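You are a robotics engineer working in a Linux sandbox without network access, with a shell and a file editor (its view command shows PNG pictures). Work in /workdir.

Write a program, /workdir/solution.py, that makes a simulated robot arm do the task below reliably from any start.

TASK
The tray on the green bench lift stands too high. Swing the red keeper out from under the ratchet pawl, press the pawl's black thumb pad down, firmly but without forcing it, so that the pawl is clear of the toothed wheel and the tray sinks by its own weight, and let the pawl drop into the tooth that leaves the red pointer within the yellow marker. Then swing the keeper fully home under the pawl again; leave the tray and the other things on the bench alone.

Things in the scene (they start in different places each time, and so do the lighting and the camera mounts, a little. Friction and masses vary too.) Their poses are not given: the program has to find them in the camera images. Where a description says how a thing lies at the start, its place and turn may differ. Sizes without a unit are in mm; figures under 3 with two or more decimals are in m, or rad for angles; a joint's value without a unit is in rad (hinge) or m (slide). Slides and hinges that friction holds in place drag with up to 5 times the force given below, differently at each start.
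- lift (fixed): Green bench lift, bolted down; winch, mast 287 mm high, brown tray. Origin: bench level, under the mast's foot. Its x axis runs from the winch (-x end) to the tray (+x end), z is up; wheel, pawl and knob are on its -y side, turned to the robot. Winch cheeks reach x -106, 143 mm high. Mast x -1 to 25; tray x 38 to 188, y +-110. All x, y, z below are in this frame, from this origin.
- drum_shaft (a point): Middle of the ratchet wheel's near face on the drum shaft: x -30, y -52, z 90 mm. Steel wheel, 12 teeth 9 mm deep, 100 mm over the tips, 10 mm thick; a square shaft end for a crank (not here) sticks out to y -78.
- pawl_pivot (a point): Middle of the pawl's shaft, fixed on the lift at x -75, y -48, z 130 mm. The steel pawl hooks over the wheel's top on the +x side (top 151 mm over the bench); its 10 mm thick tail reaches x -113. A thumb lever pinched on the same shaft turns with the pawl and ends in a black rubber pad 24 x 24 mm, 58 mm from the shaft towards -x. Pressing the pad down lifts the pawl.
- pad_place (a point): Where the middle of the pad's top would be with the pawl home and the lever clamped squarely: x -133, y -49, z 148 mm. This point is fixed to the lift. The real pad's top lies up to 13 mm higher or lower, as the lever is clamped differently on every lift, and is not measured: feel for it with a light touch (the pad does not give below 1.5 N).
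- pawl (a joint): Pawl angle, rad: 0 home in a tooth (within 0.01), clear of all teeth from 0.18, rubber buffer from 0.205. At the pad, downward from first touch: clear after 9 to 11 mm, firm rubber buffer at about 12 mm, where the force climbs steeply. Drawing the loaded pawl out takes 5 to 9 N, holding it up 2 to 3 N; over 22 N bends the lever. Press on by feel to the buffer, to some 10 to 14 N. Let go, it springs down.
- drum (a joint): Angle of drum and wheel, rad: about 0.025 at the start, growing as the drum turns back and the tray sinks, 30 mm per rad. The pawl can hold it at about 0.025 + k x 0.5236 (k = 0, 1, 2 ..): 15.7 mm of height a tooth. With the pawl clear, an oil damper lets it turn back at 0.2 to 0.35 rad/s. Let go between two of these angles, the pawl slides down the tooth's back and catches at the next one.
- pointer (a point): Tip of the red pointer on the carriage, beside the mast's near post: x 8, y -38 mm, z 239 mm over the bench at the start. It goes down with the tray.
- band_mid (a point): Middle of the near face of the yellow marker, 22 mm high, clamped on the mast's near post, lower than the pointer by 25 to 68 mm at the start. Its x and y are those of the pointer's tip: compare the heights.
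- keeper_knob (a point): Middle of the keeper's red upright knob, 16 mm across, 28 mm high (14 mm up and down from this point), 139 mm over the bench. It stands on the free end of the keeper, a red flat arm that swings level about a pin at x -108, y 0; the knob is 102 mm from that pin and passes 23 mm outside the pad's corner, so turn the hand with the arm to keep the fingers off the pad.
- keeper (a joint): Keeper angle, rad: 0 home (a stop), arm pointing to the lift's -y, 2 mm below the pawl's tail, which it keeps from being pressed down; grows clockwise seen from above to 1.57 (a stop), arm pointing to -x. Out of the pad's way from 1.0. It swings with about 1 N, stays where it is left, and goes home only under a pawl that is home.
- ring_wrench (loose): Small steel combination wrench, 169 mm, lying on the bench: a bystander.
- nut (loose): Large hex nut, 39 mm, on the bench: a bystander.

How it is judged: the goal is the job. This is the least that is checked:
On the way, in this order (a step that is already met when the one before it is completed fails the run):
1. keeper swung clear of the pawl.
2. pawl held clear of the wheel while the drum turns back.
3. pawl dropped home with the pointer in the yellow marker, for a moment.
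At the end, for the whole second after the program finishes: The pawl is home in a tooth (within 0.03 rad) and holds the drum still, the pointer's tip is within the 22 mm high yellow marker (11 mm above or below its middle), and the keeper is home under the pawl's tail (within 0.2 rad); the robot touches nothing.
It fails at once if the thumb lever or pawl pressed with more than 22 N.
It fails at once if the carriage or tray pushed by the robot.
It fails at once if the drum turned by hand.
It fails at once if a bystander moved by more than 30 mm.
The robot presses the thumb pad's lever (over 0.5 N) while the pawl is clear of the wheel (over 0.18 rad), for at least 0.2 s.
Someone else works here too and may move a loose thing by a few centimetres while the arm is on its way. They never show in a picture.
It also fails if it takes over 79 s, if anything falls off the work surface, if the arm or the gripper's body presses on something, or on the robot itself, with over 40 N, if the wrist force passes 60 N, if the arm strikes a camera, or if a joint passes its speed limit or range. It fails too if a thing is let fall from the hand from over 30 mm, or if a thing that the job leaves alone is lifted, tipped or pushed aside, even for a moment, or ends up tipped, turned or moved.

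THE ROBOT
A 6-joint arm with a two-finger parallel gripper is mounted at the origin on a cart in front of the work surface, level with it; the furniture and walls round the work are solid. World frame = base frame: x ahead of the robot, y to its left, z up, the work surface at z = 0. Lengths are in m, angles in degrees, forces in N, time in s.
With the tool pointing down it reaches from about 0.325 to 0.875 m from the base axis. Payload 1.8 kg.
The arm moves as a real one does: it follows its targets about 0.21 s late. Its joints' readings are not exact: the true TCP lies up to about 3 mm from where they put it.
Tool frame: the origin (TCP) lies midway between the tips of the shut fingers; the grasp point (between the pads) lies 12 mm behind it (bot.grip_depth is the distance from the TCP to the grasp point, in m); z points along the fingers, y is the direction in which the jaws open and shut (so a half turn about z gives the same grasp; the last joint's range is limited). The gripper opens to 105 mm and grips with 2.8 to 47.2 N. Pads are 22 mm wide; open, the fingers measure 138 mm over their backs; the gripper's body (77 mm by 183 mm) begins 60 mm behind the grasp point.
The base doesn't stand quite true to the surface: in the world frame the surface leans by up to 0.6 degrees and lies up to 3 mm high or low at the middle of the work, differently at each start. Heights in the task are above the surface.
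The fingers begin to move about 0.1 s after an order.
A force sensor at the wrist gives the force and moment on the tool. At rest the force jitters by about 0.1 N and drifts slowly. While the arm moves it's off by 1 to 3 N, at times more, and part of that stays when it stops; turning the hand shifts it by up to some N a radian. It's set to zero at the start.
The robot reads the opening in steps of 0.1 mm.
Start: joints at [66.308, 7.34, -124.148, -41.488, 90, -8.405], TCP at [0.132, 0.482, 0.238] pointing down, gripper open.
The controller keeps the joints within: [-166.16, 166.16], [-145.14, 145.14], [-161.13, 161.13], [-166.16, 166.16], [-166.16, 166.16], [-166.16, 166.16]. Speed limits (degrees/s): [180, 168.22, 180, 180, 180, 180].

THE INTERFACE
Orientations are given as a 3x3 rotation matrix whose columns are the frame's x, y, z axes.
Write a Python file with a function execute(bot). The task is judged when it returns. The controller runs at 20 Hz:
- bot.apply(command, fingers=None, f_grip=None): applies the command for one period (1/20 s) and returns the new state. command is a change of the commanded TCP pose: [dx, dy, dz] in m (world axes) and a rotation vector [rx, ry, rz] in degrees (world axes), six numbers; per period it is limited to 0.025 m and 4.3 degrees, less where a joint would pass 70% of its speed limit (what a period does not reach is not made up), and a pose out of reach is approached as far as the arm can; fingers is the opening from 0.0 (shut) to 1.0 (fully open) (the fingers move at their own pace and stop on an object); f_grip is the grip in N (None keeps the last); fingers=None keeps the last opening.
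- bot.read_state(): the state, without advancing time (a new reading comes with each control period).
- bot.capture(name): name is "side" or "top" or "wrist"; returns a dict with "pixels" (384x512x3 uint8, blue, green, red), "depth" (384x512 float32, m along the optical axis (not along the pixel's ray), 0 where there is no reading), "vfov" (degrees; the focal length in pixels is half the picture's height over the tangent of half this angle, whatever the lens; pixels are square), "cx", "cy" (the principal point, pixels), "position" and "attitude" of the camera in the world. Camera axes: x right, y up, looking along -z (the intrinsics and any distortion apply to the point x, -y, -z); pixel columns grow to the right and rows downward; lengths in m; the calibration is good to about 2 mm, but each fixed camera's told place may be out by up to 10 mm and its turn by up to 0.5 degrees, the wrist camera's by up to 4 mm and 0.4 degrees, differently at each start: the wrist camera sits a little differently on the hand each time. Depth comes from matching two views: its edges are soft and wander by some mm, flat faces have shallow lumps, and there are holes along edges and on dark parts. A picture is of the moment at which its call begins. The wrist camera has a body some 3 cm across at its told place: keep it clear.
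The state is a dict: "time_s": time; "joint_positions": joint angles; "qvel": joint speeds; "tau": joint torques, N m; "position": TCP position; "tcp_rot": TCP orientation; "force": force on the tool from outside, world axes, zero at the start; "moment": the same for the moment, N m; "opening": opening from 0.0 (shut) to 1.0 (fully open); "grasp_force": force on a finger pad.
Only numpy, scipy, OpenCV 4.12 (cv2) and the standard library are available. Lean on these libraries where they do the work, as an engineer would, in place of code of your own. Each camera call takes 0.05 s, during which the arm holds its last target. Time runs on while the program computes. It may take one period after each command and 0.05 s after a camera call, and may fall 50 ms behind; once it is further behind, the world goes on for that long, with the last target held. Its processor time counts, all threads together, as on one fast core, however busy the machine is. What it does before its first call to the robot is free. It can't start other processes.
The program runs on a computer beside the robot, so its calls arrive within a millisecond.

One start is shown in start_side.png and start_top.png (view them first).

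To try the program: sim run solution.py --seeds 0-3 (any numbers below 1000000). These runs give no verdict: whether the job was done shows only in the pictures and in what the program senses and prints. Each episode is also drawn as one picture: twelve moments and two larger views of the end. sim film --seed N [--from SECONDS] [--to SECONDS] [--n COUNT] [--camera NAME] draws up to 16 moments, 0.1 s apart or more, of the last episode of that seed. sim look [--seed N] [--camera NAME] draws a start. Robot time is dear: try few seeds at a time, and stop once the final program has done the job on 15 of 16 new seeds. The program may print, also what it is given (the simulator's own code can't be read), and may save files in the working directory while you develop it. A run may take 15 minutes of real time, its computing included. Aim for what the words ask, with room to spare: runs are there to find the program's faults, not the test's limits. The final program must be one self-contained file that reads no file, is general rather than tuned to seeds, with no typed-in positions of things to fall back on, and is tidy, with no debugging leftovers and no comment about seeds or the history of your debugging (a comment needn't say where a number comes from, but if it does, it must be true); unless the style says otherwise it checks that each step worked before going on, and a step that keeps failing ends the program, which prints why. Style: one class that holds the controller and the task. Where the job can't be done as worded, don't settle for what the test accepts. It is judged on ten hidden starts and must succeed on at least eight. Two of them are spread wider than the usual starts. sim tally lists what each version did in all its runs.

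View /workdir/start_side.png

View /workdir/start_top.png

```bash
cd /workdir; ls -la; sim --help; sim run --help; sim look --help; nproc
```

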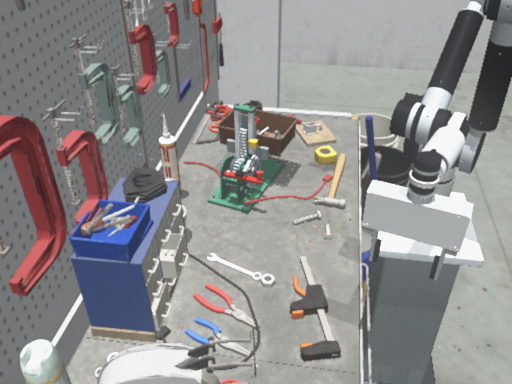

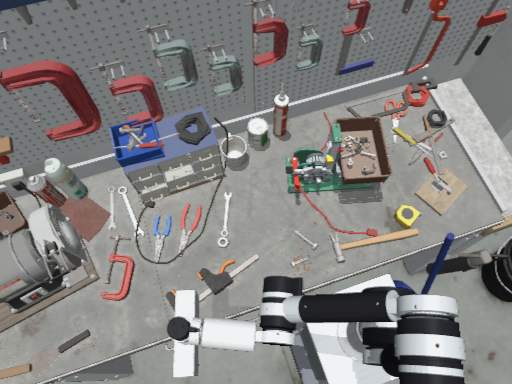

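```text
total 584
drwxr-xr-x  3 agent agent   4096 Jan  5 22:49 .
drwxr-xr-x 23 root  root    4096 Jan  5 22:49 ..
drwxr-xr-x  2 agent agent   4096 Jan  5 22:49 pics
-rw-r--r--  1 agent agent 283917 Jan  1  1970 start_side.png
-rw-r--r--  1 agent agent 296518 Jan  1  1970 start_top.png
usage: sim [-h] {run,look,film,tally} ...

positional arguments:
  {run,look,film,tally}

options:
  -h, --help            show this help message and exit
usage: sim run [-h] [--seeds SEEDS] [--film] program

positional arguments:
  program

options:
  -h, --help     show this help message and exit
  --seeds SEEDS
  --film
usage: sim look [-h] [--seed SEED] [--camera CAMERA]

options:
  -h, --help       show this help message and exit
  --seed SEED
  --camera CAMERA
4
```

```bash
cd /workdir; mkdir -p d; cat > cap.py <<'E'
import numpy as np, pickle, time
def execute(bot):
    s=bot.read_state(); print(s, bot.grip_depth)
    out={n:bot.capture(n) for n in ("side","top","wrist")}
    for n,c in out.items(): print(n,{k:v for k,v in c.items() if k not in("pixels","depth")})
    out['s']=s
    pickle.dump(out,open('/workdir/d/start_%d.pkl'%int(abs(out['top']['position'][0])*1e6),'wb'))
E
time sim run cap.py --seeds 0-3; ls -lt d pics; python3 -c "import cv2,scipy,matplotlib"
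```

```text
seed 0: ran (1.45 s)
  peaks (forces smoothed over 0.04 s; joint_speed as a share of its limit): {'wrist_N': 0.01, 'joint_speed': 0.0}
  printed:
    {'time_s': 0.0, 'joint_positions': array([  66.30836711,    7.38010338, -124.21082388,  -41.46729241,
             90.00029395,   -8.40549843]), 'qvel': array([ 0.06025505, -0.0571646 , -0.14721413, -0.04326366, -0.12185857,
           -0.01962038]), 'tau': array([ 2.61531812e-02, -1.66232362e+01,  1.26589039e+01, -3.33603835e+00,
           -1.17942211e-02,  1.99470435e-02]), 'position': array([0.13157781, 0.48178928, 0.23758447]), 'tcp_rot': array([[ 2.63638695e-01,  9.64621106e-01, -8.71745813e-04],
           [ 9.64619140e-01, -2.63639942e-01, -1.97391267e-03],
           [-2.13390484e-03, -3.20502934e-04, -9.99997672e-01]]), 'force': array([0., 0., 0.]), 'moment': array([-3.84907940e-05, -5.41577768e-04,  3.27606024e-04]), 'grasp_force': 0.0, 'opening': 0.9995728929384967} 0.0115
    side {'vfov': 42.42504753687058, 'cx': 261.78398838308226, 'cy': 193.93731484952744, 'position': array([0.27552309, 1.21350972, 0.92161384]), 'attitude': array([[-0.98514484,  0.09144595, -0.14535229],
           [-0.17147239, -0.56976799,  0.8037174 ],
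           [-0.00932038,  0.81670195,  0.57698445]])}
    top {'vfov': 48.97773573223896, 'cx': 264.94740652618975, 'cy': 189.63685012655853, 'position': array([0.01495819, 0.34199456, 1.37394352]), 'attitude': array([[-0.34594477,  0.86583655, -0.3614544 ],
           [-0.93825187, -0.32021762,  0.13093549],
           [-0.00237533,  0.38443172,  0.92315037]])}
    wrist {'vfov': 54.00298105229181, 'cx': 261.23483945746574, 'cy': 190.91257037871114, 'position': array([0.15366082, 0.55284341, 0.39113739]), 'attitude': array([[ 9.64544420e-01,  2.53673308e-01,  7.28279764e-02],
           [-2.63920526e-01,  9.27231079e-01,  2.65684931e-01],
           [-1.31187767e-04, -2.75485716e-01,  9.61305156e-01]])}
seed 1: ran (1.45 s)
  peaks (forces smoothed over 0.04 s; joint_speed as a share of its limit): {'wrist_N': 0.01, 'joint_speed': 0.0}
  printed:
    {'time_s': 0.0, 'joint_positions': array([  66.30873256,    7.37973679, -124.21127501,  -41.46737287,
             90.0004579 ,   -8.40526357]), 'qvel': array([-0.02330974,  0.02943405, -0.13080568, -0.04584228,  0.16040652,
            0.13282389]), 'tau': array([ -0.10088979, -25.24628962,  19.3210297 ,  -3.33570918,
             0.03867937,   0.04625569]), 'position': array([0.13157303, 0.48178778, 0.23758442]), 'tcp_rot': array([[ 2.63636497e-01,  9.64621705e-01, -8.74382207e-04],
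           [ 9.64619741e-01, -2.63637749e-01, -1.97283361e-03],
           [-2.13355827e-03, -3.23335397e-04, -9.99997672e-01]]), 'force': array([0., 0., 0.]), 'moment': array([0.00627719, 0.00418455, 0.00236532]), 'grasp_force': 0.0, 'opening': 0.9995728929384967} 0.0115
    side {'vfov': 42.42504753687058, 'cx': 261.78398838308226, 'cy': 193.93731484952744, 'position': array([0.30082168, 1.22371263, 0.93748022]), 'attitude': array([[-0.98821377,  0.09228628, -0.12213429],
           [-0.15303841, -0.5769566 ,  0.80230937],
           [ 0.00357596,  0.8115444 ,  0.58427981]])}
    top {'vfov': 48.97773573223896, 'cx': 264.94740652618975, 'cy': 189.63685012655853, 'position': array([0.02084512, 0.34120499, 1.36608761]), 'attitude': array([[-0.40344457,  0.85244587, -0.33251845],
           [-0.91496937, -0.37901282,  0.1384931 ],
           [-0.00797089,  0.36011849,  0.93287252]])}
    wrist {'vfov': 54.00298105229181, 'cx': 261.23483945746574, 'cy': 190.91257037871114, 'position': array([0.15365594, 0.55284229, 0.39113761]), 'attitude': array([[ 9.64545741e-01,  2.53668386e-01,  7.28276237e-02],
           [-2.63915697e-01,  9.27233115e-01,  2.65682620e-01],
           [-1.32903135e-04, -2.75483393e-01,  9.61305822e-01]])}
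seed 2: ran (1.45 s)
  peaks (forces smoothed over 0.04 s; joint_speed as a share of its limit): {'wrist_N': 0.01, 'joint_speed': 0.0}
  printed:
    {'time_s': 0.0, 'joint_positions': array([  66.30848133,    7.38029576, -124.21082518,  -41.46731173,
             90.00019025,   -8.40518123]), 'qvel': array([-0.045137  , -0.06432794,  0.10917701,  0.04271446,  0.10091895,
           -0.09786941]), 'tau': array([ 5.98204160e-02, -2.56389498e+01,  1.26386565e+01, -3.33486886e+00,
           -6.47116025e-03, -3.57411069e-02]), 'position': array([0.13157718, 0.48178933, 0.23758287]), 'tcp_rot': array([[ 2.63642110e-01,  9.64620173e-01, -8.71307265e-04],
           [ 9.64618199e-01, -2.63643356e-01, -1.97742832e-03],
           [-2.13718162e-03, -3.19145471e-04, -9.99997665e-01]]), 'force': array([0., 0., 0.]), 'moment': array([-9.63620542e-05,  9.11939188e-04,  6.87687371e-04]), 'grasp_force': 0.0, 'opening': 0.9995728929384967} 0.0115
    side {'vfov': 42.42504753687058, 'cx': 261.78398838308226, 'cy': 193.93731484952744, 'position': array([0.29759796, 1.21411887, 0.93892439]), 'attitude': array([[-0.9850437 ,  0.07988242, -0.15266861],
           [-0.17028165, -0.586692  ,  0.7917049 ],
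           [-0.02632615,  0.80586059,  0.59151977]])}
    top {'vfov': 48.97773573223896, 'cx': 264.94740652618975, 'cy': 189.63685012655853, 'position': array([-0.0031274 ,  0.32133713,  1.39554746]), 'attitude': array([[-0.3693054 ,  0.85735073, -0.35855717],
           [-0.92905944, -0.3495433 ,  0.1211117 ],
           [-0.02149605,  0.37784813,  0.92561802]])}
    wrist {'vfov': 54.00298105229181, 'cx': 261.23483945746574, 'cy': 190.91257037871114, 'position': array([0.15366121, 0.55284483, 0.39113495]), 'attitude': array([[ 9.64544079e-01,  2.53674660e-01,  7.28277880e-02],
           [-2.63921774e-01,  9.27230565e-01,  2.65685485e-01],
           [-1.30476039e-04, -2.75486200e-01,  9.61305017e-01]])}
seed 3: ran (1.45 s)
  peaks (forces smoothed over 0.04 s; joint_speed as a share of its limit): {'wrist_N': 0.01, 'joint_speed': 0.0}
  printed:
    {'time_s': 0.0, 'joint_positions': array([  66.30811398,    7.38025232, -124.21091726,  -41.46731411,
             90.0001671 ,   -8.40530047]), 'qvel': array([-0.08367935,  0.07941883,  0.02456649,  0.12577324, -0.0152649 ,
           -0.09571473]), 'tau': array([ 1.68283748e-01, -2.56986606e+01,  1.91483472e+01, -3.27939121e+00,
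            2.51059923e-02, -6.93367178e-03]), 'position': array([0.13158008, 0.48178785, 0.23758254]), 'tcp_rot': array([[ 2.63646286e-01,  9.64619032e-01, -8.71274442e-04],
           [ 9.64617056e-01, -2.63647533e-01, -1.97832435e-03],
           [-2.13803868e-03, -3.18868320e-04, -9.99997664e-01]]), 'force': array([0., 0., 0.]), 'moment': array([-0.00494169,  0.000774  ,  0.00376717]), 'grasp_force': 0.0, 'opening': 0.9995728929384967} 0.0115
    side {'vfov': 42.42504753687058, 'cx': 261.78398838308226, 'cy': 193.93731484952744, 'position': array([0.26566839, 1.21726558, 0.92851176]), 'attitude': array([[-0.97788786,  0.1319749 , -0.16222809],
           [-0.20878597, -0.57162469,  0.79350717],
           [ 0.01198945,  0.80983198,  0.58653935]])}
    top {'vfov': 48.97773573223896, 'cx': 264.94740652618975, 'cy': 189.63685012655853, 'position': array([3.47883707e-04, 3.26851305e-01, 1.38334108e+00]), 'attitude': array([[-0.35129774,  0.86603125, -0.35578051],
           [-0.93625246, -0.32681144,  0.12894033],
           [-0.00460679,  0.37839683,  0.92563201]])}
    wrist {'vfov': 54.00298105229181, 'cx': 261.23483945746574, 'cy': 190.91257037871114, 'position': array([0.15366478, 0.55284332, 0.39113608]), 'attitude': array([[ 9.64542712e-01,  2.53680487e-01,  7.28255868e-02],
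           [-2.63926770e-01,  9.27228723e-01,  2.65686950e-01],
           [-1.26380858e-04, -2.75487033e-01,  9.61304779e-01]])}
4 run
d:
total 16144
-rw-r--r-- 1 agent agent 4130551 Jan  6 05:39 start_14958.pkl
-rw-r--r-- 1 agent agent 4130551 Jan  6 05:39 start_347.pkl
-rw-r--r-- 1 agent agent 4130551 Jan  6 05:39 start_3127.pkl
-rw-r--r-- 1 agent agent 4130551 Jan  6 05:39 start_20845.pkl

pics:
total 0

real	0m7.881s
user	0m0.036s
sys	0m0.004s
Traceback (most recent call last):
  File "<string>", line 1, in <module>
    import cv2,scipy,matplotlib
ModuleNotFoundError: No module named 'matplotlib'
```

```bash
cd /workdir; cat > u.py <<'E'
import numpy as np, cv2, pickle, glob
def cloud(c):
    h,w=c['depth'].shape; f=h/2/np.tan(np.radians(c['vfov'])/2)
    u,v=np.meshgrid(np.arange(w),np.arange(h)); d=c['depth']
    p=np.stack([(u-c['cx'])/f*d,-(v-c['cy'])/f*d,-d],-1)
    return p@c['attitude'].T+c['position']
E
cat > v.py <<'E'
from u import *
rows=[]
for fn in sorted(glob.glob('d/start_*')):
    o=pickle.load(open(fn,'rb')); r=[]
    for n in('top','side'):
        c=o[n];P=cloud(c);hsv=cv2.cvtColor(c['pixels'],cv2.COLOR_BGR2HSV)
        g=(hsv[...,0]>65)&(hsv[...,0]<90)&(hsv[...,1]>110)&(hsv[...,2]>40)&(c['depth']>0)
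        v,u=np.nonzero(g);u0,v0=int(np.median(u)),int(np.median(v))
        print(fn,n,g.sum(),np.median(P[g],0),np.median(hsv[g],0))
        r.append(cv2.resize(cv2.getRectSubPix(c['pixels'],(140,140),(u0+10,v0-10)),None,fx=3.3,fy=3.3,interpolation=cv2.INTER_CUBIC))
    rows.append(np.vstack(r))
cv2.imwrite('o.png',np.hstack(rows))
E
python3 v.py
```

View /workdir/o.png

```text
d/start_14958.pkl top 15 [0.7492868  0.75183752 0.06276573] [ 76. 124.  95.]
numpy/_core/fromnumeric.py:3860: RuntimeWarning: Mean of empty slice.
  return _methods._mean(a, axis=axis, dtype=dtype,
numpy/_core/_methods.py:144: RuntimeWarning: invalid value encountered in scalar divide
  ret = ret.dtype.type(ret / rcount)
Traceback (most recent call last):
  File "/workdir/v.py", line 8, in <module>
    v,u=np.nonzero(g);u0,v0=int(np.median(u)),int(np.median(v))
                            ~~~^^^^^^^^^^^^^^
ValueError: cannot convert float NaN to integer
```

```text
The path /workdir/o.png does not exist. Please provide a valid path.
```

```bash
cd /workdir; cat > v.py <<'E'
from u import *
o=pickle.load(open('d/start_14958.pkl','rb'))
rows=[]
for n in('top','side','wrist'):
    c=o[n];d=c['depth'];print(n,c['pixels'].shape,(d>0).mean(),np.percentile(d[d>0],[1,50,99]) if (d>0).any() else None)
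    dd=cv2.applyColorMap(np.clip(d/2*255,0,255).astype(np.uint8),cv2.COLORMAP_TURBO)
    rows.append(np.vstack([c['pixels'],dd]))
cv2.imwrite('o.png',np.hstack(rows))
E
python3 v.py
```

View /workdir/o.png

```text
top (384, 512, 3) 0.9452260335286459 [0.61427189 1.36901796 2.14680213]
side (384, 512, 3) 0.833770751953125 [0.74599537 1.18460953 3.19697249]
wrist (384, 512, 3) 0.9490407307942709 [0.07229062 0.78451174 1.39498979]
```

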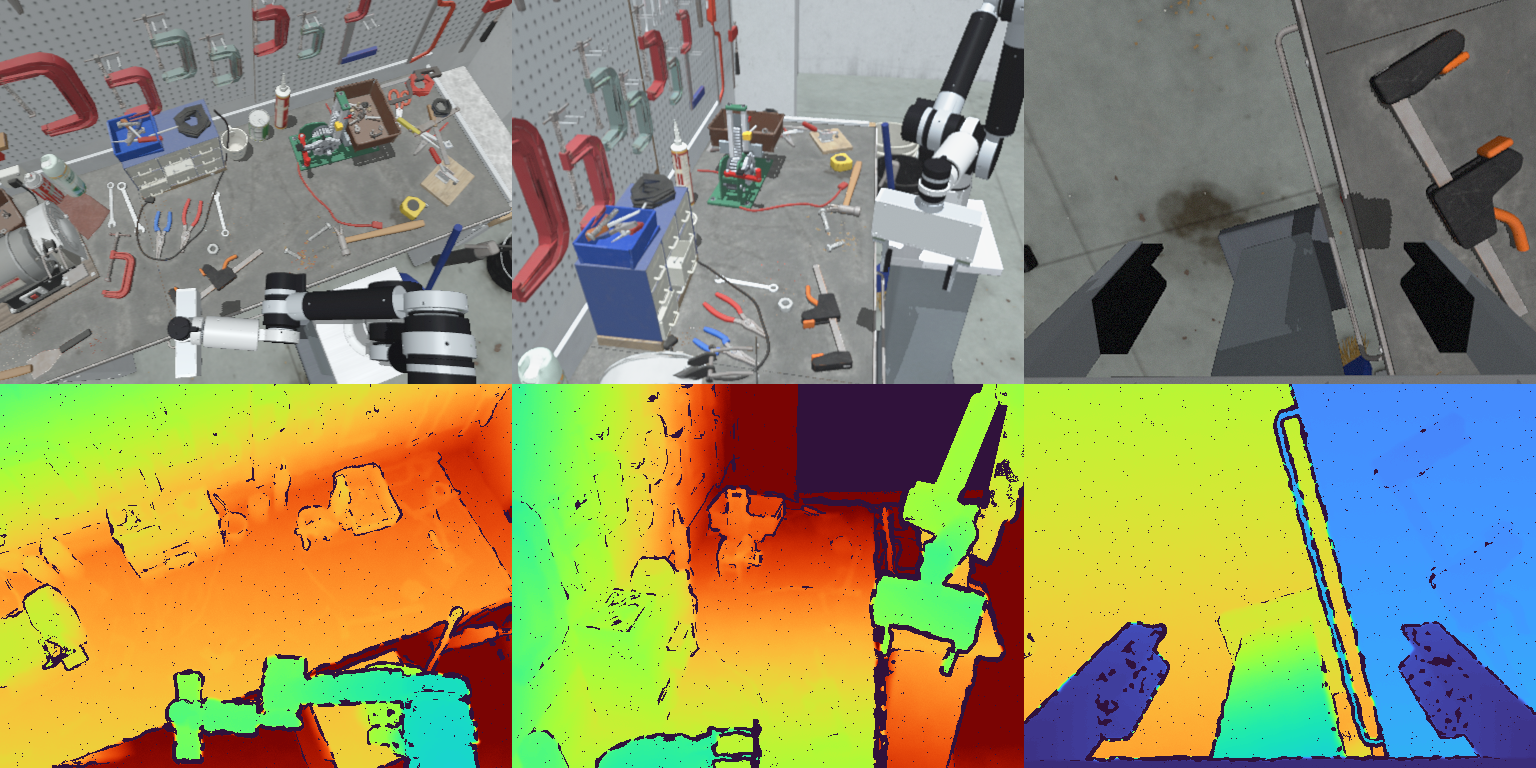

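```bash
cd /workdir; cat > v.py <<'E'
from u import *
rows=[]
for fn in sorted(glob.glob('d/start_*')):
    o=pickle.load(open(fn,'rb')); r=[]
    for n,ctr in(('top',(340,140)),('side',(245,155))):
        c=o[n];P=cloud(c);hsv=cv2.cvtColor(c['pixels'],cv2.COLOR_BGR2HSV)
        g=(hsv[...,0]>60)&(hsv[...,0]<95)&(hsv[...,1]>70)&(hsv[...,2]>30)&(c['depth']>0)
        print(fn,n,g.sum(),np.median(P[g],0),np.percentile(hsv[g],[10,50,90],axis=0).tolist())
        r.append(cv2.resize(cv2.getRectSubPix(c['pixels'],(140,140),ctr),None,fx=3.3,fy=3.3,interpolation=cv2.INTER_CUBIC))
    rows.append(np.vstack(r))
cv2.imwrite('o.png',np.hstack(rows))
E
python3 v.py
```

View /workdir/o.png

```text
d/start_14958.pkl top 1171 [ 0.60124332 -0.08245411  0.02362344] [[75.0, 84.0, 77.0], [76.0, 101.0, 90.0], [77.0, 104.0, 146.0]]
d/start_14958.pkl side 1347 [ 0.61801257 -0.04152028  0.00513475] [[76.0, 84.0, 84.0], [77.0, 92.0, 102.0], [78.0, 101.0, 163.0]]
d/start_20845.pkl top 1080 [ 0.55243347 -0.00573082  0.01812346] [[74.0, 83.0, 79.0], [75.0, 99.0, 100.0], [75.0, 102.0, 167.0]]
d/start_20845.pkl side 1347 [ 0.58199999 -0.01511699  0.01393302] [[74.0, 85.0, 107.0], [75.0, 91.0, 115.0], [76.0, 98.0, 197.0]]
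d/start_3127.pkl top 1122 [ 0.57427497 -0.11895284  0.0176025 ] [[75.0, 87.0, 70.0], [76.0, 102.0, 87.0], [77.0, 106.0, 144.0]]
d/start_3127.pkl side 1481 [ 0.60345351 -0.07611215  0.00464315] [[76.0, 86.0, 77.0], [77.0, 96.0, 110.0], [78.0, 103.0, 153.0]]
d/start_347.pkl top 1023 [ 0.5772428  -0.05643246  0.02809625] [[77.0, 86.2, 79.0], [78.0, 96.0, 92.0], [79.0, 100.0, 163.0]]
d/start_347.pkl side 1287 [ 0.60094402 -0.01808206  0.02277315] [[77.0, 82.0, 85.0], [77.0, 90.0, 113.0], [78.0, 99.0, 183.4000000000001]]
```

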